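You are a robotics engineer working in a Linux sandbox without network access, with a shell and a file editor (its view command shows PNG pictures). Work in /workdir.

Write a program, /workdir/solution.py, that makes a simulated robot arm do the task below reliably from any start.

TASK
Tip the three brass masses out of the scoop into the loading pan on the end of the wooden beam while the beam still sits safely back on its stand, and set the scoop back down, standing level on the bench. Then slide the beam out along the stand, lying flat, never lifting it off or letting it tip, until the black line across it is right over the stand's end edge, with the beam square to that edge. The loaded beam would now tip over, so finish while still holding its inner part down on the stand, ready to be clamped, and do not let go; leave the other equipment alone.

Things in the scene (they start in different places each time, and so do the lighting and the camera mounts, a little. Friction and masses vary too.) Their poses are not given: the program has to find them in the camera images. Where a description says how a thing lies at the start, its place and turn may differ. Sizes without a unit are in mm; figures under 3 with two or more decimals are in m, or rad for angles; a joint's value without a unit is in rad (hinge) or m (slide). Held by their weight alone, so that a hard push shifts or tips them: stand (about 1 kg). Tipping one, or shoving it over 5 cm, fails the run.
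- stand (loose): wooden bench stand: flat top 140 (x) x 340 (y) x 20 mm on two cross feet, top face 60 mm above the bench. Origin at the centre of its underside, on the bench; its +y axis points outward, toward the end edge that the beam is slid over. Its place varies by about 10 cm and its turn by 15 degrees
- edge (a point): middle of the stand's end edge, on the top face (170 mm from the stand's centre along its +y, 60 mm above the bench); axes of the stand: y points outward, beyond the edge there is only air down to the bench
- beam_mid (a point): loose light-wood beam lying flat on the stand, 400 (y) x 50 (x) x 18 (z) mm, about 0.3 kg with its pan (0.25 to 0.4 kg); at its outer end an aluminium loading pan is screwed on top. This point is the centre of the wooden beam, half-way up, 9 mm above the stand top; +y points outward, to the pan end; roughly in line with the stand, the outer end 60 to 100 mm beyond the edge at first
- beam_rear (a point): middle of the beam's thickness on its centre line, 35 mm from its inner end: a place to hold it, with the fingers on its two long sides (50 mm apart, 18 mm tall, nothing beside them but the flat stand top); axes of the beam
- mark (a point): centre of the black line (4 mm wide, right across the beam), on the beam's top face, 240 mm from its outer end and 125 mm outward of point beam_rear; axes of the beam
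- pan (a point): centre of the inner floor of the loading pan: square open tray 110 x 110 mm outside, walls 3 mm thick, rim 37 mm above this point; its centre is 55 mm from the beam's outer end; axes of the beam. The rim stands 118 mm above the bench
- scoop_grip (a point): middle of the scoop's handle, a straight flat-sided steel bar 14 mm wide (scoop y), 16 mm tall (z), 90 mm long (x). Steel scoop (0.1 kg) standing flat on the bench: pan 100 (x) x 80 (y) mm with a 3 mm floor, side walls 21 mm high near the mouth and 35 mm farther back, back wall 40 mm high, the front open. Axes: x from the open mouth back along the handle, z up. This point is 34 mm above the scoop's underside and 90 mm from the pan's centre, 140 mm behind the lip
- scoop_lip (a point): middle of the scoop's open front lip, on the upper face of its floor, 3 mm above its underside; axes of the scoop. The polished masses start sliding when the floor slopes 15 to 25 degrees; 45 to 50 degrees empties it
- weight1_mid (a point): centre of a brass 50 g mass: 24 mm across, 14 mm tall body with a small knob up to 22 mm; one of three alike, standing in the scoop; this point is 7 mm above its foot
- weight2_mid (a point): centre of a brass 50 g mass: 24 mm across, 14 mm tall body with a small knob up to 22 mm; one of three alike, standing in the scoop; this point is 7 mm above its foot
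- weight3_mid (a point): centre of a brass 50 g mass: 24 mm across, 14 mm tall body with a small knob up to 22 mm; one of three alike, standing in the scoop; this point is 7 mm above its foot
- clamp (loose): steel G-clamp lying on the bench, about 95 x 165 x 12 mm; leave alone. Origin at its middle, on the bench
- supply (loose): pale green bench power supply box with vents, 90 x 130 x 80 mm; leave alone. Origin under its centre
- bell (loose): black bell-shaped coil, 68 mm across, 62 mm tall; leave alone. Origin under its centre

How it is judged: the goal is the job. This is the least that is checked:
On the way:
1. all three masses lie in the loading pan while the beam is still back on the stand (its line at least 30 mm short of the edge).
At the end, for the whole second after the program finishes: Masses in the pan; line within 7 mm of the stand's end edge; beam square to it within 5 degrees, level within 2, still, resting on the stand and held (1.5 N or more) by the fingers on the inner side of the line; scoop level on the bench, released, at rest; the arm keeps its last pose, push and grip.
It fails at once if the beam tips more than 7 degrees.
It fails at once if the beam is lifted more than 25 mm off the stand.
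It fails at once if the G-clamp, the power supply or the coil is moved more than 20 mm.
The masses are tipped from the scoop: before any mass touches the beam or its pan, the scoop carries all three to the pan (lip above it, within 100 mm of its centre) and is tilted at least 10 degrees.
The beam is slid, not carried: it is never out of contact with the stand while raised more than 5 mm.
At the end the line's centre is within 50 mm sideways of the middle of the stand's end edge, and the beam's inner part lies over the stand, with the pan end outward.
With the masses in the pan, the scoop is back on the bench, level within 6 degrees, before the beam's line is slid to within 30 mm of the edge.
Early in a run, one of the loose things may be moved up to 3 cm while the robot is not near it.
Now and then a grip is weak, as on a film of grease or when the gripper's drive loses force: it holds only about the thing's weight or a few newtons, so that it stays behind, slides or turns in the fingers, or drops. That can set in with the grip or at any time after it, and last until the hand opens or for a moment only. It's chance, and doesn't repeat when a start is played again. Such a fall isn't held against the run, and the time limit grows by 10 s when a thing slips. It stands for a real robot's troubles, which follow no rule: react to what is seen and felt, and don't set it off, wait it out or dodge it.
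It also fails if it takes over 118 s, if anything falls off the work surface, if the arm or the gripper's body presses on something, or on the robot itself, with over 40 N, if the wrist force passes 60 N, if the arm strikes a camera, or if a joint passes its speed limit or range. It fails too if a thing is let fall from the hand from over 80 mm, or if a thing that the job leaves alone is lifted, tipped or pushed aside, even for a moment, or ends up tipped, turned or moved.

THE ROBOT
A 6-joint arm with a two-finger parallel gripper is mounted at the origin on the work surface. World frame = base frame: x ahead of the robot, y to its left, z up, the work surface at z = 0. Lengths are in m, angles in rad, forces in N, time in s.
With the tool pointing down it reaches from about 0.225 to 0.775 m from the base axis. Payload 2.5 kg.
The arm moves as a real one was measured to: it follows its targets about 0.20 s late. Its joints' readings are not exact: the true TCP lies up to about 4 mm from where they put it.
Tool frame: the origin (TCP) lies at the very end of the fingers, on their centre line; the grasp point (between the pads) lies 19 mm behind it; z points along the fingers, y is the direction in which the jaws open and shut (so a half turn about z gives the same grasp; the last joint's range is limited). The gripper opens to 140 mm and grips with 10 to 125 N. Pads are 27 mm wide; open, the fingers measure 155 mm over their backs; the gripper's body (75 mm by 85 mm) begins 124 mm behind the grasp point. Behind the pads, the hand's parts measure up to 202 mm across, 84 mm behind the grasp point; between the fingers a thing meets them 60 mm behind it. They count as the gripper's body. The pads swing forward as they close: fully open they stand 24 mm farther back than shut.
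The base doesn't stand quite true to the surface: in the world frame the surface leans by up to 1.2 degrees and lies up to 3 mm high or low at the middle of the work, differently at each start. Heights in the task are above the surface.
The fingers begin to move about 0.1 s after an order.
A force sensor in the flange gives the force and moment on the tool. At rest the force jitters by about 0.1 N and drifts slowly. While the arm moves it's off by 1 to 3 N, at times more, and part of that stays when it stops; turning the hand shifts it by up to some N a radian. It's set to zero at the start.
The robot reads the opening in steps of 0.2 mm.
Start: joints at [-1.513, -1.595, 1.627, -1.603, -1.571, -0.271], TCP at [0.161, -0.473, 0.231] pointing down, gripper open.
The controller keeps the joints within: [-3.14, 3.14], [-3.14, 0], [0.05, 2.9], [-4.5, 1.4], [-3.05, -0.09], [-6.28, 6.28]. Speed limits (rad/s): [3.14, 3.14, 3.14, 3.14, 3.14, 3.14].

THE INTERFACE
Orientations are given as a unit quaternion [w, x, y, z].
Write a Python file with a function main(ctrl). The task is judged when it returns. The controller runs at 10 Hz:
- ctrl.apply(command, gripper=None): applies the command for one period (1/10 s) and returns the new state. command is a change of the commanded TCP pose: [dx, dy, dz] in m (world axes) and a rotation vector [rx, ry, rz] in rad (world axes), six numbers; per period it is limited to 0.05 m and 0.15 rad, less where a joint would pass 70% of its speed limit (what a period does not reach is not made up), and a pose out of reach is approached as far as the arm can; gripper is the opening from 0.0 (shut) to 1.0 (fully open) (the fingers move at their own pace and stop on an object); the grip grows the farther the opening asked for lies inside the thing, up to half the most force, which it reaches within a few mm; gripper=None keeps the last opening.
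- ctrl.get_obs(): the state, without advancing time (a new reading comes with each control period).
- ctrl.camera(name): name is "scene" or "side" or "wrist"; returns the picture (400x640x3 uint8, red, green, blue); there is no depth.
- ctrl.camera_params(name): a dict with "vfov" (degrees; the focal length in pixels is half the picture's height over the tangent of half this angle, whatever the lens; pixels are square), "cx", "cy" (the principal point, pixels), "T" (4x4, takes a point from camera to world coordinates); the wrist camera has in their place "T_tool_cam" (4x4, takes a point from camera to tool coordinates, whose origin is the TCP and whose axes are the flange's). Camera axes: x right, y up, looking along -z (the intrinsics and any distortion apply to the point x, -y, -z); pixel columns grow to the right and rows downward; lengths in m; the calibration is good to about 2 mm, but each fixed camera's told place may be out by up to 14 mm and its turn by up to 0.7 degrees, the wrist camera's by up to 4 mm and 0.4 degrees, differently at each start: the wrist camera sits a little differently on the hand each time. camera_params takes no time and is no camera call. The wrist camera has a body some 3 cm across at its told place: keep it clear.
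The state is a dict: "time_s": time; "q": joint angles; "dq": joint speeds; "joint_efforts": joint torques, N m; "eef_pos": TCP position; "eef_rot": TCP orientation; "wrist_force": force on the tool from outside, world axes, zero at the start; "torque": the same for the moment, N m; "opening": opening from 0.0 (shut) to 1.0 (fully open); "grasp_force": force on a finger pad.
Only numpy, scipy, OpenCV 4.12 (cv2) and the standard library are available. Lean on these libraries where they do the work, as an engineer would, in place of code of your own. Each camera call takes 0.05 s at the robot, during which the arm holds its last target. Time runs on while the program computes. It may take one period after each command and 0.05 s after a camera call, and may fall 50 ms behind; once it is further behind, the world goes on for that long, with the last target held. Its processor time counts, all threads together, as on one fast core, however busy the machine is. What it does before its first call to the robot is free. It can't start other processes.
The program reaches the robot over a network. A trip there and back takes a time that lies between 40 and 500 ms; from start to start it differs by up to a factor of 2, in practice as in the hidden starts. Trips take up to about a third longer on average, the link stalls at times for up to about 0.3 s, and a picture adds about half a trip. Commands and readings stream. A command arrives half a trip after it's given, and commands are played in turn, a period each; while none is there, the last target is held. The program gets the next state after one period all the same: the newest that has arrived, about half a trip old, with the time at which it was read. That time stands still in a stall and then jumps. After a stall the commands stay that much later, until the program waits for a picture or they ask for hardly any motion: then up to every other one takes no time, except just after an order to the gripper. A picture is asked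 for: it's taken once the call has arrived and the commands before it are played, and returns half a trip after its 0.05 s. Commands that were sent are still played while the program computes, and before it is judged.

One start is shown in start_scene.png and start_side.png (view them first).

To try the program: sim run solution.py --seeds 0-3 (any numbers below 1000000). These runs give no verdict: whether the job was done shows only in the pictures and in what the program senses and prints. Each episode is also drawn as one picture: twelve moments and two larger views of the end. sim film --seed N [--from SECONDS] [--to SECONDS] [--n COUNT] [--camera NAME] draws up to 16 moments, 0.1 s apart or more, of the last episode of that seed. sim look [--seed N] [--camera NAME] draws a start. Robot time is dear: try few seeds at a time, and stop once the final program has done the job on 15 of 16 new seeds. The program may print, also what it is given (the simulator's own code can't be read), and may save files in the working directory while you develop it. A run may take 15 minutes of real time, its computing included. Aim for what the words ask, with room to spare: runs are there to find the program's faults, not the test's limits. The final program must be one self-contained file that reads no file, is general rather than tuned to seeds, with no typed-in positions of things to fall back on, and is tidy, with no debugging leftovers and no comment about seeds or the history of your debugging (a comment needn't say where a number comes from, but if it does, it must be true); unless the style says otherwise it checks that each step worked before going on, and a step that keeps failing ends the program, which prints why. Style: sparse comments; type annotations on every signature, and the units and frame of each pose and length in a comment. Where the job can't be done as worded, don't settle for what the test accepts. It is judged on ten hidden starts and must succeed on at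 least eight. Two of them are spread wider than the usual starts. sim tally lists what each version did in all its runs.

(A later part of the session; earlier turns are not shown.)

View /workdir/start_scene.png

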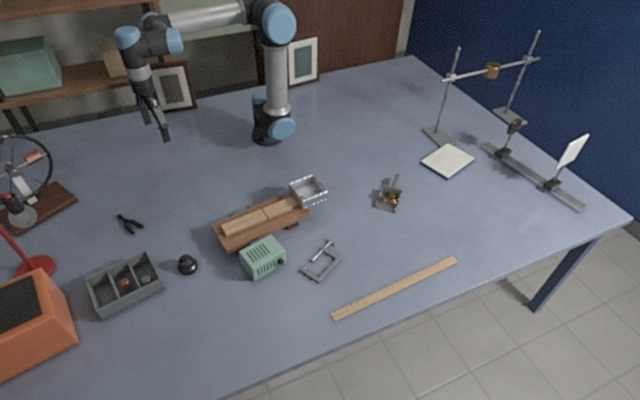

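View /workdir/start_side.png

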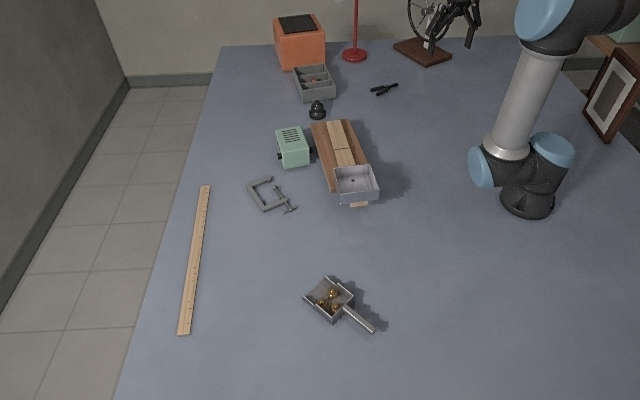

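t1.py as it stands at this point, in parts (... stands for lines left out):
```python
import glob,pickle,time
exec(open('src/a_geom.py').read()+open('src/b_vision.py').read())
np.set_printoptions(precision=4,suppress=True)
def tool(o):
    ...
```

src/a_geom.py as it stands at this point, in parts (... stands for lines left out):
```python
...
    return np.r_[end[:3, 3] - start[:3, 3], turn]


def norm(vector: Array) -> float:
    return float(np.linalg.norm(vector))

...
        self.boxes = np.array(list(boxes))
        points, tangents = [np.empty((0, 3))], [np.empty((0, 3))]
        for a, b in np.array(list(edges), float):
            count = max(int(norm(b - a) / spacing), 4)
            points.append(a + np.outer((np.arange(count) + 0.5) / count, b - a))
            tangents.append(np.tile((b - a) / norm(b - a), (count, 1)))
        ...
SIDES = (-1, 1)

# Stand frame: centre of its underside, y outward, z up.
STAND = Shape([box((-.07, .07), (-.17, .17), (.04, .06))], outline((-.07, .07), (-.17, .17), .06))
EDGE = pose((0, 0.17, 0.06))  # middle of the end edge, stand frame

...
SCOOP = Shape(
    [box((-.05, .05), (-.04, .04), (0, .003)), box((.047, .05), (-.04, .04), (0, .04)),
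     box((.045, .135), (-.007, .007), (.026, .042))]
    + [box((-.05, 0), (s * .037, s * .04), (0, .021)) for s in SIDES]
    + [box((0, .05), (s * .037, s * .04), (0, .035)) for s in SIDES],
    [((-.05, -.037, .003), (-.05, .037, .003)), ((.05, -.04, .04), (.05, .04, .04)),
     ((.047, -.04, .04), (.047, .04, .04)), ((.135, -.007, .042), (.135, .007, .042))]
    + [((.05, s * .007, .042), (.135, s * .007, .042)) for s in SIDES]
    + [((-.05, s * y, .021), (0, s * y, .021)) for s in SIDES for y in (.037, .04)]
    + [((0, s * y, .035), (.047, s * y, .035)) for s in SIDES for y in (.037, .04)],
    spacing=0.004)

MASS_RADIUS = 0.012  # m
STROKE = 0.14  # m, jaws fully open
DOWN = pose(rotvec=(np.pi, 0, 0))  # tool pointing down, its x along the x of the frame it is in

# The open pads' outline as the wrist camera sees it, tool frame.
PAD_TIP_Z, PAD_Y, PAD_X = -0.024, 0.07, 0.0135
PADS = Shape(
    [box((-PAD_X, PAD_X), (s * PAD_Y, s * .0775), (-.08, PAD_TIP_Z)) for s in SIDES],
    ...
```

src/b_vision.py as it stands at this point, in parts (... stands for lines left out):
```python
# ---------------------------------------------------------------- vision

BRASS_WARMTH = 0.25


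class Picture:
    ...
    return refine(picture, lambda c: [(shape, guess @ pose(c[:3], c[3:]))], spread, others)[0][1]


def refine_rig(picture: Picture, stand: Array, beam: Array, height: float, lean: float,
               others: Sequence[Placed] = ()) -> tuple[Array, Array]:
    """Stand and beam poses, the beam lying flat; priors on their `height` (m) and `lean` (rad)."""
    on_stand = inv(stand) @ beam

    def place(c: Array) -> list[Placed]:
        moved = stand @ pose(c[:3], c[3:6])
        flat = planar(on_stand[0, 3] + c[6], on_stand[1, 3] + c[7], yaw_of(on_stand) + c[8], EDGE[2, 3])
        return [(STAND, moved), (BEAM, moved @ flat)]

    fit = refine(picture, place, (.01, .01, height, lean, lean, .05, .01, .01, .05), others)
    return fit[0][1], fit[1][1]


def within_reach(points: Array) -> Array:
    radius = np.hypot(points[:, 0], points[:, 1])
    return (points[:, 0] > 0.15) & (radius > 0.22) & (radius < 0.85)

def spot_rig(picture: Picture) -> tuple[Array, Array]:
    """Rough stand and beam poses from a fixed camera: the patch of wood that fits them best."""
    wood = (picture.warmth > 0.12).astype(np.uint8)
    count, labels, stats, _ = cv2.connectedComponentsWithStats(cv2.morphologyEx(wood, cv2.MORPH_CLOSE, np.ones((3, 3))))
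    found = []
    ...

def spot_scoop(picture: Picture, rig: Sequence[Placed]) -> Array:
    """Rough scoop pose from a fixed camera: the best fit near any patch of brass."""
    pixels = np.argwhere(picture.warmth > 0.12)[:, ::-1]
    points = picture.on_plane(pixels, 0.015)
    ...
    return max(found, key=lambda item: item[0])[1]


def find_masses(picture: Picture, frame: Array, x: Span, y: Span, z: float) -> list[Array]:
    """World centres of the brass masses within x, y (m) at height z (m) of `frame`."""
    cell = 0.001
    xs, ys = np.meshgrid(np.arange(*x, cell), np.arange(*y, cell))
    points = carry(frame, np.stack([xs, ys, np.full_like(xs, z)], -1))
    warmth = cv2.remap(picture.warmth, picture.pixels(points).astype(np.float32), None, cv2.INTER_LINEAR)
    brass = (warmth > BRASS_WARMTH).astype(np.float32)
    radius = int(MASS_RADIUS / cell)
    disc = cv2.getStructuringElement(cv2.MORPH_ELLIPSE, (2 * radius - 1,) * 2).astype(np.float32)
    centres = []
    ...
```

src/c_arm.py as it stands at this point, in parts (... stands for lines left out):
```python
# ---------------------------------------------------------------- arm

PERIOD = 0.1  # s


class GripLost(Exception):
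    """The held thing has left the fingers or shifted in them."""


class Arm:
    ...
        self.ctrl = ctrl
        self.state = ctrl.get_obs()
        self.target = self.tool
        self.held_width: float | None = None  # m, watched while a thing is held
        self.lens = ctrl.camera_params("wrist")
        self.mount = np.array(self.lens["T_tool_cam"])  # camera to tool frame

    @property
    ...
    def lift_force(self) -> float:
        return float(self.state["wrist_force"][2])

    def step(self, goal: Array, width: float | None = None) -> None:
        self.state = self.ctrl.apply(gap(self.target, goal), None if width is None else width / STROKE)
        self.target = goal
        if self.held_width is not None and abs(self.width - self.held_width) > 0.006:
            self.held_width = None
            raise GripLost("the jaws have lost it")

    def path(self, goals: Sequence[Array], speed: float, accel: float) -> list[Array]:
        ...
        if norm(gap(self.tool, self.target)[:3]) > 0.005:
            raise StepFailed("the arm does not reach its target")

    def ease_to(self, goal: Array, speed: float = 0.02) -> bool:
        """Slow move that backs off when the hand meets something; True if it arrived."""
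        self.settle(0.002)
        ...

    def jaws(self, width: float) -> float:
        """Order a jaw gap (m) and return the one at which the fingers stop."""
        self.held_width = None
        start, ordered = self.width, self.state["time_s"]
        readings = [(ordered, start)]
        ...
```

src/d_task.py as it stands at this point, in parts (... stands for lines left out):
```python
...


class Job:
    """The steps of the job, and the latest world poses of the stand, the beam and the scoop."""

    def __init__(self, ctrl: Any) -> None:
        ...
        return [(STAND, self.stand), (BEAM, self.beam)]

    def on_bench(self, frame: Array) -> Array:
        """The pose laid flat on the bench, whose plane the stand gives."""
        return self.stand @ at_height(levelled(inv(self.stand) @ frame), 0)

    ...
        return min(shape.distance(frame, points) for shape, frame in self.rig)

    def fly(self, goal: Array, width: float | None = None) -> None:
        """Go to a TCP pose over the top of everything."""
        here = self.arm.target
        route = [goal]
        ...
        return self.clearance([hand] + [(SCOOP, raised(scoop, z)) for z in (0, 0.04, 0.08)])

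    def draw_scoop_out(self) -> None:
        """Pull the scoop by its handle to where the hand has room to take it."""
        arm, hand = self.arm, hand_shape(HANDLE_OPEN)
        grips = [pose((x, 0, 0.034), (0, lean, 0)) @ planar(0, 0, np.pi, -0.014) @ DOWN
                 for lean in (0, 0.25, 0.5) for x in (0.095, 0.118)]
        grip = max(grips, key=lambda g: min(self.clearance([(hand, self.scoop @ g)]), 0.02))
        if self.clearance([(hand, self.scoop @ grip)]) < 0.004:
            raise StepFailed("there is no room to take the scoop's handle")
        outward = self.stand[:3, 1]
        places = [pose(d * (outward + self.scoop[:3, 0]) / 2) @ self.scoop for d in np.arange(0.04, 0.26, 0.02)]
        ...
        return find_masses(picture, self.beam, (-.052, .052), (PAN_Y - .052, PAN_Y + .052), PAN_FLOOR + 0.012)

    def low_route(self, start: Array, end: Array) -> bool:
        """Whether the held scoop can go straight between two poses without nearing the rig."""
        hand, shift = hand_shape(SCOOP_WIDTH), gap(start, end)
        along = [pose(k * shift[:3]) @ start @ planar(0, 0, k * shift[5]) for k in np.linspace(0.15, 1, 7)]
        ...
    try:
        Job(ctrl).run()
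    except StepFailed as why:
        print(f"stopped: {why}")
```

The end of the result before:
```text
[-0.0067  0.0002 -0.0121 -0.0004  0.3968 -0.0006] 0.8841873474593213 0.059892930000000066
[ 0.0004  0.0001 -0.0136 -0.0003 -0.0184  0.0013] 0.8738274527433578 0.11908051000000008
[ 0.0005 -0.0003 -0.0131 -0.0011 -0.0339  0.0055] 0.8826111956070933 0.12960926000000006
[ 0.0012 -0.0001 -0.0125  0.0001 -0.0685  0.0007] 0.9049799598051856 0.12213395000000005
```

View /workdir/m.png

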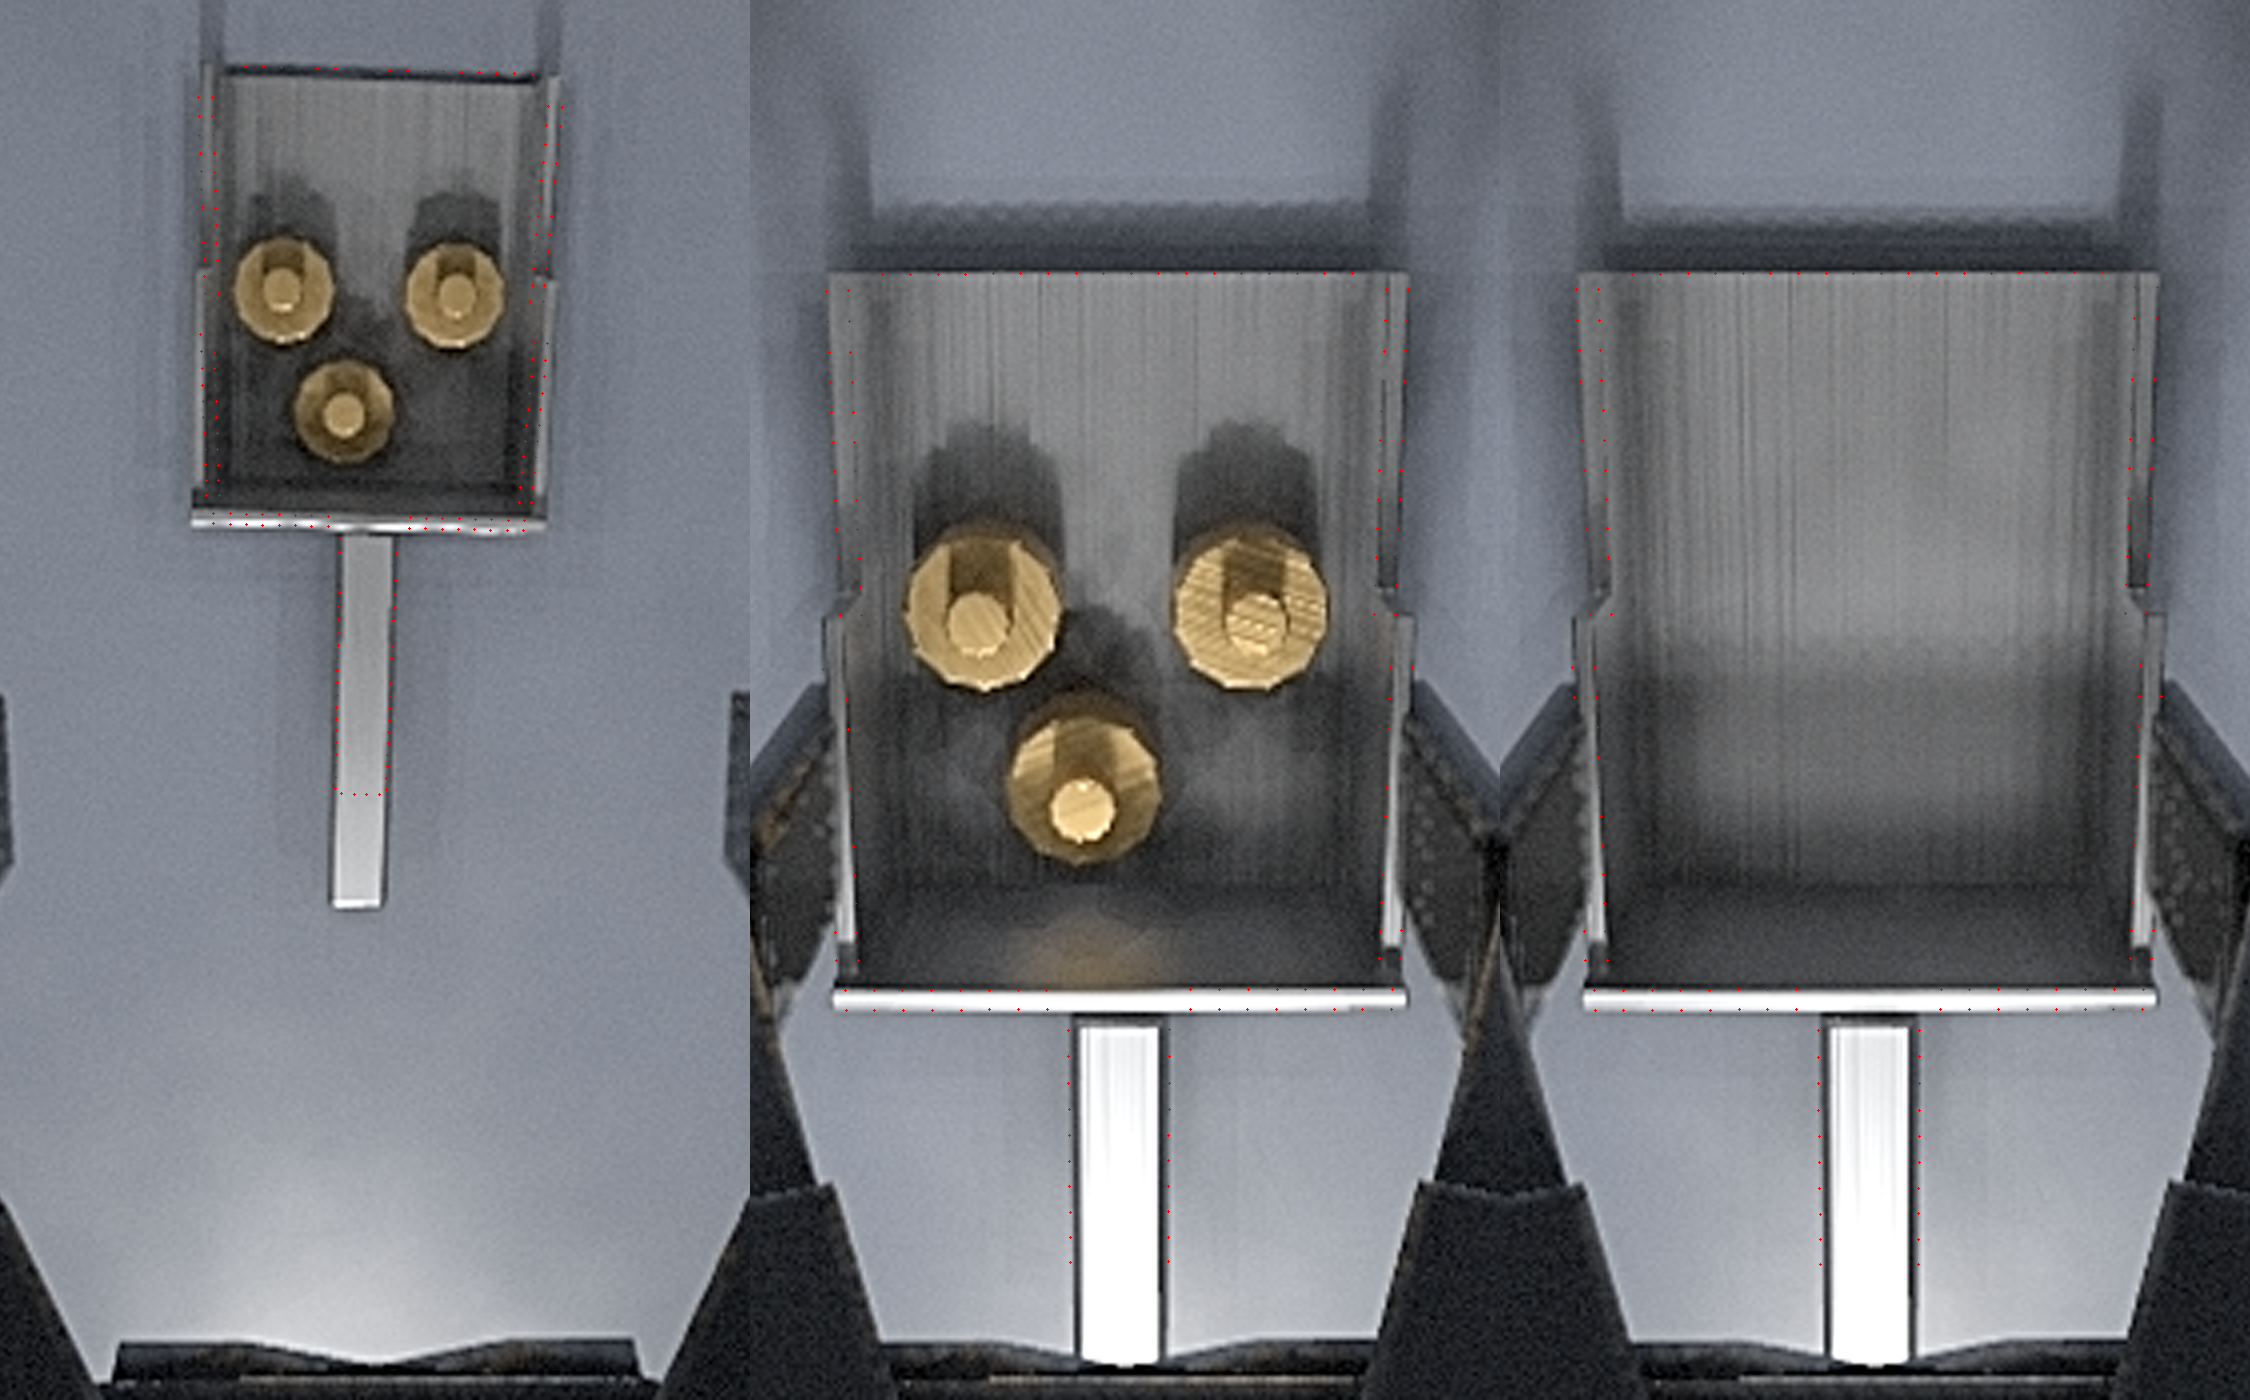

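```bash
cd /workdir; python3 - <<'E'
s=open('src/a_geom.py').read()
s=s.replace("count = max(int(norm(b - a) / spacing), 4)","count = max(int(norm(b - a) / spacing), 8)")
s=s.replace("box((-.07, .07), (-.17, .17), (.04, .06))]","box((-.07, .07), (-.17, .17), (0, .06))]")
s=s.replace("box((-.05, 0), (s","box((-.05, -.002), (s").replace("box((0, .05), (s","box((-.002, .05), (s").replace("(0, s * y, .0","(-.002, s * y, .0")
s=s.replace("PAD_TIP_Z, PAD_Y, PAD_X = -0.024, 0.07, 0.0135","PAD_TIP_Z, PAD_Y, PAD_X = -0.024, 0.07, 0.0135  # m")
s=s.replace('''def norm(vector''','''def turned(frame: Array, pivot: Array, rotvec: Sequence[float]) -> Array:
    """The pose rotated about `pivot`, a world pose in whose axes `rotvec` (rad) is given."""
    return pivot @ pose(rotvec=rotvec) @ inv(pivot) @ frame


def norm(vector''')
s=s.replace('''MASS_RADIUS = 0.012  # m
''','''# Mass frame: centre of its foot.
MASS_RADIUS = 0.012  # m
MASS = Shape([box((-MASS_RADIUS, MASS_RADIUS), (-MASS_RADIUS, MASS_RADIUS), (0, .024))])

''')
open('src/a_geom.py','w').write(s)

s=open('src/b_vision.py').read()
a=s.index("def refine_rig"); b=s.index("def within_reach")
s=s[:a]+'''def refine_rig(picture: Picture, stand: Array, beam: Array, height: float, lean: float,
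               tip: float) -> list[Placed]:
    """Stand and beam, with priors on their `height` (m), `lean` and the beam's `tip` (rad)."""
    start = gap(np.eye(4), inv(stand @ EDGE) @ beam)

    def place(c: Array) -> list[Placed]:
        moved = stand @ pose(c[:3], c[3:6])
        flat = planar(start[0] + c[6], start[1] + c[7], start[5] + c[8])
        return [(STAND, moved), (BEAM, moved @ EDGE @ pose(rotvec=(start[3] + c[9], 0, 0)) @ flat)]

    return refine(picture, place, (.01, .01, height, lean, lean, .05, .01, .01, .05, tip))


'''+s[b:]
s=s.replace('''def find_masses(picture: Picture, frame: Array, x: Span, y: Span, z: float) -> list[Array]:''','''def find_masses(picture: Picture, frame: Array, x: Span, y: Span, z: float,
                others: Sequence[Placed] = ()) -> list[Array]:''')
s=s.replace('''    brass = (warmth > BRASS_WARMTH).astype(np.float32)
''','''    warm = warmth > BRASS_WARMTH
    brass = np.zeros_like(warmth)
    brass[warm] = picture.sees(points[warm], others)
''')
s=s.replace("BRASS_WARMTH = 0.25\n","WOOD_WARMTH, BRASS_WARMTH = 0.12, 0.25  # in the fixed cameras, and close up\n").replace("picture.warmth > 0.12","picture.warmth > WOOD_WARMTH")
open('src/b_vision.py','w').write(s)

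s=open('src/c_arm.py').read()
s=s.replace('''class GripLost(Exception):
    """The held thing has left the fingers or shifted in them."""
''','''class GripTrouble(Exception):
    """The grip has gone weak, or the held thing has shifted or is gone."""
''')
s=s.replace('''        self.held_width: float | None = None  # m, watched while a thing is held
''','''        self.held_width: float | None = None  # m, watched while a thing is held
        self.watch_force = False
''')
s=s.replace('''    def step(self''','''    @property
    def firm(self) -> bool:
        return bool(self.state["grasp_force"] > FIRM_GRIP)

    def step(self''')
s=s.replace('''            self.held_width = None
            raise GripLost("the jaws have lost it")
''','''            self.held_width, self.watch_force = None, False
            raise GripTrouble("the jaws have lost it")
        if self.watch_force and not self.firm:
            self.watch_force = False
            raise GripTrouble("the grip has gone weak")
''')
s=s.replace("PERIOD = 0.1  # s\n","PERIOD = 0.1  # s\nFIRM_GRIP = 35.0  # N on a pad\n")
a=s.index("    def ease_to"); b=s.index("    def jaws")
s=s[:a]+'''    def ease_to(self, goal: Array, speed: float = 0.03) -> bool:
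        """Slow move from free air that backs off if the hand meets something; True if it arrived."""
        free = self.lift_force
        waypoints = self.path([goal], speed, 0.5)
        for k in range(len(waypoints) + 15):
            self.step(waypoints[min(k, len(waypoints) - 1)])
            if self.lift_force - free > 8:
                self.step(raised(self.tool, 0.001))
                return False
            if k >= len(waypoints) and norm(gap(self.tool, goal)[:3]) < 0.001:
                break
        return True

'''+s[b:]
s=s.replace('''        self.held_width = None
        start,''','''        self.held_width, self.watch_force = None, False
        start,''')
a=s.index("    def grip"); b=s.index("    def look(")
s=s[:a]+'''    def grip(self, size: float, tolerance: float = 0.005) -> None:
        """Close on a thing `size` (m) across and keep watch on the grip from then on."""
        if abs(self.jaws(max(size - tolerance - 0.01, 0)) - size) > tolerance:
            raise GripTrouble("the jaws missed it")
        self.held_width, self.watch_force = self.width, True

'''+s[b:]
open('src/c_arm.py','w').write(s)
E
cat > src/d_task.py <<'E'
# ---------------------------------------------------------------- task

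TRIES = 4
GOOD_FIT = 0.65  # least share of an outline that must lie on edges of the picture
TRAVEL_Z = 0.17  # m, world; TCP height that clears everything in the work area
SCOOP_WIDTH, HANDLE_WIDTH, BEAM_WIDTH = 0.08, 0.014, 0.05  # m
SCOOP_OPEN, HANDLE_OPEN, BEAM_OPEN, MASS_OPEN = 0.104, 0.04, 0.074, 0.044  # m, jaws on the way in
PRESS = 7.0  # N, down on the beam
SAFE_SHORT = 0.13  # m; with its line this far short of the edge, the loaded beam lies still

# TCP in the scoop frame: across its side walls, at the loaded scoop's centre of mass.
SCOOP_GRIP = planar(0.02, 0, np.pi) @ DOWN
# Scoop frame: the plane in which it can slide and turn between the pads.
SLIP_PLANE = pose((0.02, 0, 0.025), (np.pi / 2, 0, 0))
# Level scoop in the beam frame: at rim height, its lip over the pan and toward the stand.
POUR = planar(0, PAN_Y + 0.062, np.pi / 2, PAN_RIM)
# TCP in the beam frame: near enough to the line for the wrist camera to see it.
BEAM_GRIP = planar(0, -0.11, np.pi / 2, 0.002) @ DOWN


class Job:
    """The steps of the job, and the latest world poses of the stand, the beam and the scoop."""

    def __init__(self, ctrl: Any) -> None:
        self.arm = Arm(ctrl)
        self.arm.calibrate()
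        picture = self.arm.look_from("side")
        self.stand, self.beam = spot_rig(picture)
        self.scoop = spot_scoop(picture, self.rig)
        self.held = inv(SCOOP_GRIP)  # scoop in the tool frame
        self.free_force = 0.0  # N, upward wrist force with nothing touched

    @property
    def rig(self) -> list[Placed]:
        return [(STAND, self.stand), (BEAM, self.beam)]

    @property
    def beam_error(self) -> Array:
        """The beam's shift (m) and turn (rad) from its final pose, in the stand's axes."""
        return gap(np.eye(4), inv(self.stand @ EDGE) @ self.beam)

    def on_bench(self, frame: Array) -> Array:
        """The pose laid flat on the bench, whose plane the stand gives."""
        return self.stand @ at_height(levelled(inv(self.stand) @ frame), 0)

    def clearance(self, things: Sequence[Placed], others: Sequence[Placed] = ()) -> float:
        """Least distance (m) from the things to the stand, the beam and the others."""
        points = np.vstack([carry(frame, shape.filling()) for shape, frame in things])
        return min(shape.distance(frame, points) for shape, frame in (*self.rig, *others))

    def fly(self, goal: Array, width: float | None = None) -> None:
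        """Go to a TCP pose over the top of everything."""
        here = self.arm.target
        if norm(gap(here, goal)[:2]) < 0.02 and norm(gap(here, goal)[3:]) < 0.1:
            self.arm.move(goal, width=width)
            return
        if here[2, 3] < TRAVEL_Z - 0.02:
            self.arm.move(at_height(here, TRAVEL_Z))
        self.arm.move(at_height(goal, max(goal[2, 3], TRAVEL_Z)), goal, width=width)

    # ------------------------------------------------------------ looking

    def fit_rig(self, picture: Picture, reach: float, height: float, lean: float,
                tips: Sequence[float] = (0,)) -> bool:
        """Update stand and beam within `reach` (m), trying each of the beam's `tips` (rad)."""
        edge = self.stand @ EDGE
        flat = edge @ at_height(levelled(inv(edge) @ self.beam), 0)
        stand = search(picture, STAND, self.stand, min(reach, 0.06), 0.15, [(BEAM, flat)])
        best, best_fit = self.rig, 0.0
        for tip in tips:
            beam = search(picture, BEAM, turned(flat, edge, (-tip, 0, 0)), reach, 0.15)
            rig = refine_rig(picture, stand, beam, height, lean, 0.03 if len(tips) > 1 else 1e-4)
            fit = min(agreement(picture, thing, rig) for thing in rig)
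            if fit > best_fit:
                best, best_fit = rig, fit
            if fit > 0.85:
                break
        log("rig", best[0][1], inv(best[0][1] @ EDGE) @ best[1][1], [agreement(picture, t, best) for t in best], self.arm.lift_force - self.free_force, picture=picture, things=best)
        if best_fit > GOOD_FIT:
            self.stand, self.beam = best[0][1], best[1][1]
        return best_fit > GOOD_FIT

    def survey_rig(self) -> int:
        """Measure the stand and the beam from above; returns the number of masses in the pan."""
        for _ in range(TRIES):
            self.fly(at_height(levelled(self.beam) @ pose((-0.045, 0.13, 0)), 0.25) @ DOWN, STROKE)
            picture = self.arm.look()
            if self.fit_rig(picture, 0.06, 0.006, 0.015):
                return len(find_masses(picture, self.beam, (-.052, .052), (PAN_Y - .052, PAN_Y + .052),
                                       PAN_FLOOR + 0.012))
            self.stand, self.beam = spot_rig(self.arm.look_from("scene"))
        raise StepFailed("the stand and the beam cannot be made out")

    def survey_scoop(self) -> list[Array]:
        """Measure the scoop from above; returns the world centres of the masses in it."""
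        for height, reach, turn in ((0.16, 0.06, 0.4), (0.2, 0.07, np.pi), (0.26, 0.14, np.pi)):
            view = levelled(self.scoop) @ planar(0.06, 0, np.pi)
            self.fly(at_height(view, height) @ DOWN, SCOOP_OPEN)
            picture = self.arm.look()
            scoop = search(picture, SCOOP, self.on_bench(self.scoop), reach, turn, self.rig)
            scoop = refine_one(picture, SCOOP, scoop, (.01, .01, .002, .002, .002, .05), self.rig)
            log("scoop", scoop, inv(self.stand) @ scoop, agreement(picture, (SCOOP, scoop), self.rig), picture=picture, things=[(SCOOP, scoop)])
            if agreement(picture, (SCOOP, scoop), self.rig) > GOOD_FIT:
                self.scoop = scoop
                return self.masses_in_scoop(picture, scoop)
        raise StepFailed("the scoop is not to be found standing on the bench")

    def masses_in_scoop(self, picture: Picture, scoop: Array) -> list[Array]:
        return find_masses(picture, scoop, (-.055, .047), (-.037, .037), 0.014, self.rig)

    def check_held(self, picture: Picture) -> bool:
        """Update the scoop's pose in the hand; True if it is still where it was gripped."""
        tool = self.arm.tool
        for reach, turn in ((0.003, 0.02), (0.03, 0.4)):
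            scoop = search(picture, SCOOP, tool @ self.held, reach, turn, plane=SLIP_PLANE)
            scoop = refine_one(picture, SCOOP, scoop, (.003, .003, .003, .01, .02, .01))
            fit = agreement(picture, (SCOOP, scoop))
            if fit > 0.8:
                break
        slip = gap(np.eye(4), SCOOP_GRIP @ inv(tool) @ scoop)
        log("held", SCOOP_GRIP @ inv(tool) @ scoop, fit, reach, picture=picture, things=[(SCOOP, scoop)])
        # Unseen, it is taken to hang as low as the pads could hold it.
        self.held = inv(tool) @ scoop if fit > GOOD_FIT else inv(SCOOP_GRIP) @ pose((0, 0, -0.028))
        return fit > GOOD_FIT and norm(slip[:3]) < 0.007 and norm(slip[3:]) < 0.1

    # ------------------------------------------------------------ the scoop

    def scoop_room(self, scoop: Array) -> float:
        """Clearance (m) to the stand and the beam when the scoop is taken here and lifted."""
        hand = (hand_shape(SCOOP_OPEN), scoop @ SCOOP_GRIP)
        return self.clearance([hand] + [(SCOOP, raised(scoop, z)) for z in (0, 0.04, 0.08)])

    def draw_scoop_out(self) -> None:
        """Pull the scoop by its handle to where the hand has room to take it."""
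        arm, hand = self.arm, hand_shape(HANDLE_OPEN)
        grips = [pose((x, 0, 0.034), (0, lean, 0)) @ planar(0, 0, np.pi, -0.014) @ DOWN  # scoop frame
                 for lean in (0, 0.25, 0.5) for x in (0.095, 0.118)]
        grip = max(grips, key=lambda g: min(self.clearance([(hand, self.scoop @ g)]), 0.02))
        if self.clearance([(hand, self.scoop @ grip)]) < 0.003:
            raise StepFailed("there is no room to take the scoop's handle")
        away = self.scoop[:3, 3] - carry(self.beam, (0, PAN_Y - 0.05, -0.06))
        away = away / norm(away) + self.stand[:3, 1]
        places = [pose(d * away / norm(away)) @ self.scoop for d in np.arange(0.03, 0.24, 0.02)]
        place = next((p for p in places if self.scoop_room(p) > 0.03), places[-1])
        back = pose((0, 0, -0.12))
        self.fly(self.scoop @ grip @ back, HANDLE_OPEN)
        arm.move(self.scoop @ grip, speed=0.15)
        arm.settle()
        before = arm.target
        try:
            arm.grip(HANDLE_WIDTH)
            arm.move(raised(before, 0.004), raised(place @ grip, 0.004), speed=0.12, accel=0.4)
            arm.ease_to(raised(place @ grip, 0.001))
        except GripTrouble as why:
            print(f"scoop's handle: {why}")
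        self.scoop = arm.target @ inv(grip)
        arm.jaws(HANDLE_OPEN)
        arm.move(arm.target @ back)

    def clear_way(self, start: Array, end: Array) -> bool:
        """Whether the held scoop can go straight between two poses without nearing the rig."""
        hand, shift = hand_shape(SCOOP_WIDTH), gap(start, end)
        along = [pose(k * shift[:3]) @ start @ planar(0, 0, k * shift[5]) for k in np.linspace(0.15, 1, 7)]
        return all(self.clearance([(SCOOP, p), (hand, p @ SCOOP_GRIP)]) > 0.025 for p in along)

    def move_scoop(self, *poses: Array, speed: float, accel: float = 0.9) -> None:
        self.arm.move(*[p @ inv(self.held) for p in poses], speed=speed, accel=accel)

    def tip_masses(self, shaft: Array) -> None:
        """Take the scoop, raise it at the bench pose `shaft`, and tip it over the pan."""
        arm = self.arm
        self.held = inv(SCOOP_GRIP)
        arm.grip(SCOOP_WIDTH)
        self.move_scoop(raised(self.scoop, 0.02), speed=0.1)
        if not self.check_held(arm.look()):
            raise GripTrouble("it has slipped")

        porch = self.beam @ pose((0, 0.05, 0.02)) @ POUR
        self.move_scoop(raised(shaft, 0.02), at_height(shaft, porch[2, 3]), porch, speed=0.2, accel=0.5)
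        picture = arm.look()
        if not self.check_held(picture):
            raise GripTrouble("it has slipped")
        scoop = [(SCOOP, arm.tool @ self.held)]
        beam = search(picture, BEAM, self.beam, 0.04, 0.1, scoop)
        beam = refine_one(picture, BEAM, beam, (.01, .01, .001, .001, .001, .01), scoop)
        log("pan", inv(self.beam) @ beam, agreement(picture, (BEAM, beam), scoop), picture=picture, things=[(BEAM, beam)] + scoop)
        if agreement(picture, (BEAM, beam), scoop) > max(agreement(picture, (BEAM, self.beam), scoop), GOOD_FIT):
            self.beam = beam

        def tilted(angle: float, lip_height: float) -> Array:
            level = raised(self.beam @ POUR, lip_height)
            return turned(level, level @ LIP, (0, -angle, 0))

        self.move_scoop(tilted(0.03, 0.016), tilted(0.2, 0.004), speed=0.15, accel=0.6)
        self.move_scoop(tilted(0.4, -0.004), tilted(0.6, -0.004), speed=0.08)
        self.move_scoop(tilted(0.76, 0), tilted(0.92, 0.008), speed=0.14)
        for _ in range(3):
            arm.step(arm.target)

    def return_scoop(self, shaft: Array) -> None:
        """Bring the scoop back the way it came and stand it where it was."""
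        arm, here = self.arm, self.arm.target @ self.held
        arm.watch_force = False
        low = raised(self.scoop, 0.035)
        way = [low]
        if here[2, 3] > low[2, 3]:
            way.insert(0, raised(shaft, 0.035))
            if norm(gap(here, shaft)[:2]) > 0.005:
                top = (self.beam @ POUR)[2, 3] + 0.035
                way = [at_height(here, max(here[2, 3] + 0.015, top)), at_height(shaft, top), *way]
        self.move_scoop(*way, speed=0.25, accel=0.6)
        self.check_held(arm.look())
        arm.ease_to(raised(self.scoop, 0.0025) @ inv(self.held), 0.04)

    def pour(self) -> None:
        """One try at tipping the masses into the pan and setting the scoop back down."""
        arm = self.arm
        shaft = self.on_bench(self.beam @ pose((0, 0.085, 0)) @ POUR)
        if not self.clear_way(raised(self.scoop, 0.02), raised(shaft, 0.02)):
            shaft = self.scoop
        self.fly(raised(self.scoop @ SCOOP_GRIP, 0.055), SCOOP_OPEN)
        arm.settle(0.02)
        if not arm.ease_to(self.scoop @ SCOOP_GRIP, 0.05):
            print("scoop: the fingers met something on the way down")
            return
        for step in (self.tip_masses, self.return_scoop):
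            try:
                step(shaft)
            except GripTrouble as why:
                print(f"scoop: {why}")
                log("trouble")
                if arm.held_width is None:
                    self.scoop = self.on_bench(arm.tool @ self.held)
                    break
        arm.jaws(SCOOP_OPEN)

    def spilt_masses(self, picture: Picture, around: Array, reach: float) -> list[Array]:
        """World centres of the masses on the bench within `reach` (m) of a world point."""
        masses = find_masses(picture, self.on_bench(pose(around)), (-reach, reach), (-reach, reach), 0.011,
                             [*self.rig, (SCOOP, self.scoop)])
        return [mass for mass in masses if within_reach(mass[None])[0]]

    def gather_mass(self, in_scoop: Sequence[Array]) -> bool:
        """Put one spilt mass back into the scoop; False if none is to be seen."""
        arm, hand = self.arm, hand_shape(MASS_OPEN)
        spilt = self.spilt_masses(arm.look(), self.scoop[:3, 3], 0.3)
        for offset in ((0, 0.33, 0), (0.15, 0.2, 0), (-0.15, 0.2, 0)):  # beam frame
            if not spilt:
                view = levelled(self.beam) @ pose(offset)
                self.fly(at_height(view, 0.28) @ DOWN, STROKE)
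                spilt = self.spilt_masses(arm.look(), view[:3, 3], 0.35)
        if not spilt:
            return False
        log("spilt", spilt)

        def grips(index: int) -> list[tuple[float, Array]]:
            others = [(SCOOP, self.scoop)] + [(MASS, self.on_bench(pose(m))) for m in spilt if m is not spilt[index]]
            yaws = yaw_of(arm.target) + np.array([0, 0.5, -0.5, 1, -1, 1.5])
            options = [self.on_bench(planar(*spilt[index][:2], yaw)) @ pose((0, 0, 0.003)) @ DOWN for yaw in yaws]
            return [(min(self.clearance([(hand, g)], others), 0.012), g) for g in options]

        room, grip = max((g for index in range(len(spilt)) for g in grips(index)), key=lambda g: g[0])
        if room < 0.001:
            raise StepFailed("there is no room to pick up a spilt mass")
        slots = [self.scoop @ planar(x, y, np.pi, 0.008) @ DOWN for x, y in ((.028, 0), (0, 0), (-.025, 0))]
        slot = max(slots, key=lambda s: min([norm((m - s[:3, 3])[:2]) for m in in_scoop] + [0.027]))
        self.fly(raised(grip, 0.05), MASS_OPEN)
        arm.settle(0.02)
        try:
            if arm.ease_to(grip, 0.06):
                arm.grip(0.02, 0.008)
                above = raised(slot, 0.06)
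                if self.clear_way(raised(grip, 0.06) @ inv(SCOOP_GRIP), above @ inv(SCOOP_GRIP)):
                    arm.move(raised(grip, 0.06), above)
                else:
                    self.fly(above)
                arm.settle(0.02)
                arm.ease_to(slot, 0.06)
        except GripTrouble as why:
            print(f"spilt mass: {why}")
        arm.jaws(0.034)
        return True

    def load_pan(self) -> None:
        in_pan = self.survey_rig()
        for _ in range(3 * TRIES):
            in_scoop = self.survey_scoop()
            room = self.scoop_room(self.scoop)
            log("count", in_pan, len(in_scoop), room)
            if in_pan >= 3 and not in_scoop:
                return
            if in_pan < 3 and room < 0.012:
                self.draw_scoop_out()
                continue
            if in_pan + len(in_scoop) < 3 and self.gather_mass(in_scoop):
                continue
            if not in_scoop:
                if in_pan < 2:
                    raise StepFailed("the masses are neither in the pan nor anywhere to be seen")
                print("two masses show in the pan and none elsewhere: one lies on another")
                return
            self.pour()
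            in_pan = self.survey_rig()
            if in_pan >= 3 and self.scoop_seen_standing():
                return
        raise StepFailed("the masses keep failing to reach the pan")

    def scoop_seen_standing(self) -> bool:
        picture = self.arm.look_from("side")
        scoop = search(picture, SCOOP, self.scoop, 0.035, 0.1, self.rig)
        log("standing", agreement(picture, (SCOOP, scoop), self.rig), picture=picture, things=[(SCOOP, scoop)])
        return agreement(picture, (SCOOP, scoop), self.rig) > 0.55

    # ------------------------------------------------------------ the beam

    def take_beam(self) -> None:
        arm = self.arm
        for _ in range(TRIES):
            self.fly(raised(self.beam @ BEAM_GRIP, 0.04), BEAM_OPEN)
            if not self.fit_rig(arm.look(), 0.02, 0.002, 0.003):
                self.survey_rig()
            elif arm.ease_to(self.beam @ BEAM_GRIP, 0.04):
                self.free_force = arm.lift_force
                return
        raise StepFailed("the fingers cannot be brought beside the beam")

    def push_beam(self, goal: Array, speed: float = 0.05) -> None:
        """Slide the held beam to a pose on the stand, pressing it down all the way."""
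        arm = self.arm
        end = goal @ inv(self.beam) @ arm.tool
        end = raised(end, arm.target[2, 3] - arm.tool[2, 3])
        waypoints = arm.path([end], speed, 0.15) + [end] * 4
        floor = (self.stand @ inv(self.stand) @ end)[2, 3] - 0.0025
        give = 0.0  # m, up
        for waypoint in waypoints:
            give += np.clip(8e-6 * (arm.lift_force - self.free_force - PRESS), -1e-4, 3e-4)
            give = max(give, floor - end[2, 3])
            arm.step(raised(waypoint, give))
        log("give", give * 1e3)

    def track_beam(self, in_hand: Array) -> bool:
        """Update the held beam's pose; True if it is still at `in_hand` (tool frame)."""
        picture = self.arm.look()
        expected, before = self.arm.tool @ in_hand, self.beam
        self.beam = expected
        if not self.fit_rig(picture, 0.012, 0.001, 0.002, (0, 0.06, 0.13, 0.2, 0.26)):
            shift = gap(expected, before)[:3] / 2
            self.beam = pose(shift) @ expected
            if not self.fit_rig(picture, norm(shift) + 0.015, 0.001, 0.002, (0, 0.12, 0.25)):
                raise StepFailed("the held beam cannot be made out")
        return norm(gap(expected, self.beam)[:2]) < 0.007

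    def slide_beam(self) -> None:
        arm = self.arm
        self.take_beam()
        gripped = proven = False
        for _ in range(4 * TRIES):
            in_hand = inv(arm.tool) @ self.beam
            error = self.beam_error
            goal = self.stand @ EDGE
            if not proven and error[1] < -SAFE_SHORT:
                goal = goal @ pose((error[0], error[1] + 0.015, 0))
            sound = True
            try:
                if not gripped:
                    arm.grip(BEAM_WIDTH)
                    gripped = True
                    self.track_beam(in_hand)
                    in_hand = inv(arm.tool) @ self.beam
                self.push_beam(goal)
                arm.settle(0.002)
            except GripTrouble as why:
                print(f"beam: {why}")
                sound = False
            watching, arm.watch_force = arm.watch_force, False
            proven = self.track_beam(in_hand) and sound and arm.firm
            arm.watch_force = arm.firm
            error = self.beam_error
            if proven and abs(error[1]) < 0.002 and abs(error[0]) < 0.02 and norm(error[3:]) < 0.02:
                return
            if not proven and (error[1] < -SAFE_SHORT or error[3] < -0.2):
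                print("beam: taking a fresh grip")
                arm.jaws(BEAM_OPEN)
                gripped = False
                if error[1] < -SAFE_SHORT:
                    self.take_beam()
        raise StepFailed("the beam will not come to its line")


def main(ctrl: Any) -> None:
    try:
        job = Job(ctrl)
        job.load_pan()
        job.slide_beam()
        print("done: the beam is held with its line on the edge")
    except (StepFailed, GripTrouble) as why:
        print(f"stopped: {why}")
E
cat >> src/z_dev.py <<'E'
        g = [(o['time_s'], o['grasp_force'], o['opening']) for _, _, o in REC['obs']]
        print('grip force drops:', [(round(b[0], 1), round(b[1])) for a, b in zip(g, g[1:]) if a[1] > 50 and 1 < b[1] < 50])
E
cat src/[a-d]_*.py src/z_dev.py > dev.py; sim run dev.py --seeds 0-1
```

```text
seed 0: stopped at 58.43 s: the force at the wrist passed 60 N (58.43 s, 1.8 s of it while the program computed)
  peaks (forces smoothed over 0.04 s; joint_speed as a share of its limit): {'wrist_N': 60.7, 'joint_speed': 0.54}
  printed:
      4.9 rig (452.2 -193.6 -0.6 | 1.04 -0.56 0.39) (8.5 -143.7 0.0 | -0.00 0.00 1.58) [0.933 0.935] -0.100
      8.2 scoop (657.2 224.4 6.8 | 0.22 -1.35 104.37) (207.8 416.6 -2.2 | -0.01 -0.00 103.98) 0.853
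      8.2 count 0 3 0.147
     14.3 held (-0.8 0.2 -0.8 | 0.05 -0.78 -0.05) 0.887 0.003
     18.0 held (-0.9 0.2 -0.6 | 0.11 -0.57 -0.01) 0.852 0.003
     18.1 pan (-0.4 -0.9 -0.5 | -0.01 0.00 -0.41) 0.769
     26.3 held (-1.1 0.2 -0.7 | 0.14 0.72 0.00) 0.905 0.003
     32.9 rig (452.4 -193.7 -0.5 | 1.04 -0.71 0.45) (8.5 -143.9 0.0 | -0.00 0.00 1.49) [0.934 0.945] 0.097
     33.5 standing 0.747
     37.1 rig (451.3 -198.1 -0.4 | 0.97 -0.69 0.46) (8.9 -143.1 0.0 | -0.00 0.00 1.52) [0.924 0.979] -0.330
     40.6 rig (452.6 -198.7 -0.7 | 0.95 -0.69 0.84) (7.7 -142.8 0.5 | -0.18 0.00 1.11) [0.924 0.981] 12.067
     41.6 give 0.210
     44.7 rig (452.1 -198.7 -0.9 | 0.94 -0.68 -0.62) (7.7 -128.6 0.4 | -0.18 0.00 1.12) [0.956 0.981] 7.096
     48.0 give 0.004
     51.5 rig (441.7 -193.4 -1.5 | 0.93 -0.66 -1.82) (7.7 -6.2 0.0 | -0.36 0.00 1.10) [0.703 0.981] 7.427
     52.4 give 0.047
     57.5 rig (432.4 -194.3 -1.7 | 0.93 -0.65 -3.02) (7.5 -2.4 0.3 | -7.76 0.14 2.09) [0.693 0.817] 13.269
    saved d/r5206_1.pkl
    grip force drops: []
seed 1: ran (68.8 s, 1.32 s of it while the program computed)
  peaks (forces smoothed over 0.04 s; joint_speed as a share of its limit): {'wrist_N': 42.94, 'joint_speed': 0.45}
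  printed:
      5.8 rig (517.6 -39.9 0.1 | 0.43 0.53 13.67) (-4.8 -163.3 0.0 | -0.00 -0.00 -0.39) [0.925 0.963] 0.268
      9.7 scoop (619.2 130.4 -0.6 | 0.76 0.14 95.16) (139.1 141.5 -0.7 | 0.00 -0.00 81.49) 0.906
      9.7 count 0 3 0.006
    scoop's handle: the grip has gone weak
     18.1 scoop (620.3 130.4 -0.8 | 0.76 0.13 95.47) (140.1 141.2 -0.9 | 0.00 -0.01 81.80) 0.894
     18.1 count 0 3 0.007
     27.6 scoop (647.1 173.3 -0.7 | 0.75 0.14 95.70) (176.3 176.6 -0.8 | -0.00 -0.00 82.03) 0.882
     27.6 count 0 3 0.032
     34.4 held (-0.7 -0.3 0.2 | 0.01 -0.60 0.15) 0.910 0.003
     38.4 held (-0.2 -0.4 -0.3 | -0.02 -0.91 0.20) 0.860 0.003
     38.5 pan (2.8 0.9 -0.1 | -0.00 -0.00 0.26) 0.921
     46.0 held (-0.7 -0.3 -0.0 | -0.06 -0.33 0.18) 0.912 0.003
     53.2 rig (517.2 -40.1 -0.2 | 0.33 0.68 13.84) (-4.6 -164.2 0.0 | -0.00 -0.00 -0.71) [0.919 0.968] 0.107
     54.0 standing 0.742
     57.8 rig (517.7 -45.3 -2.3 | 0.31 0.69 13.90) (-4.8 -161.8 0.0 | -0.00 -0.00 -0.81) [0.947 0.898] 0.613
     63.9 rig (518.4 -45.7 -3.0 | 0.31 0.69 14.38) (-5.1 -161.8 2.3 | -0.80 -0.01 -0.95) [0.937 0.968] 39.181
     65.0 give 2.668
    stopped: the arm does not reach its target
    saved d/r6591_0.pkl
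    grip force drops: [(13.3, 46), (48.4, 1)]
seed 0 drawn, picture: /workdir/pics/film_30_0.png
seed 1 drawn, picture: /workdir/pics/film_30_1.png
2 run
```

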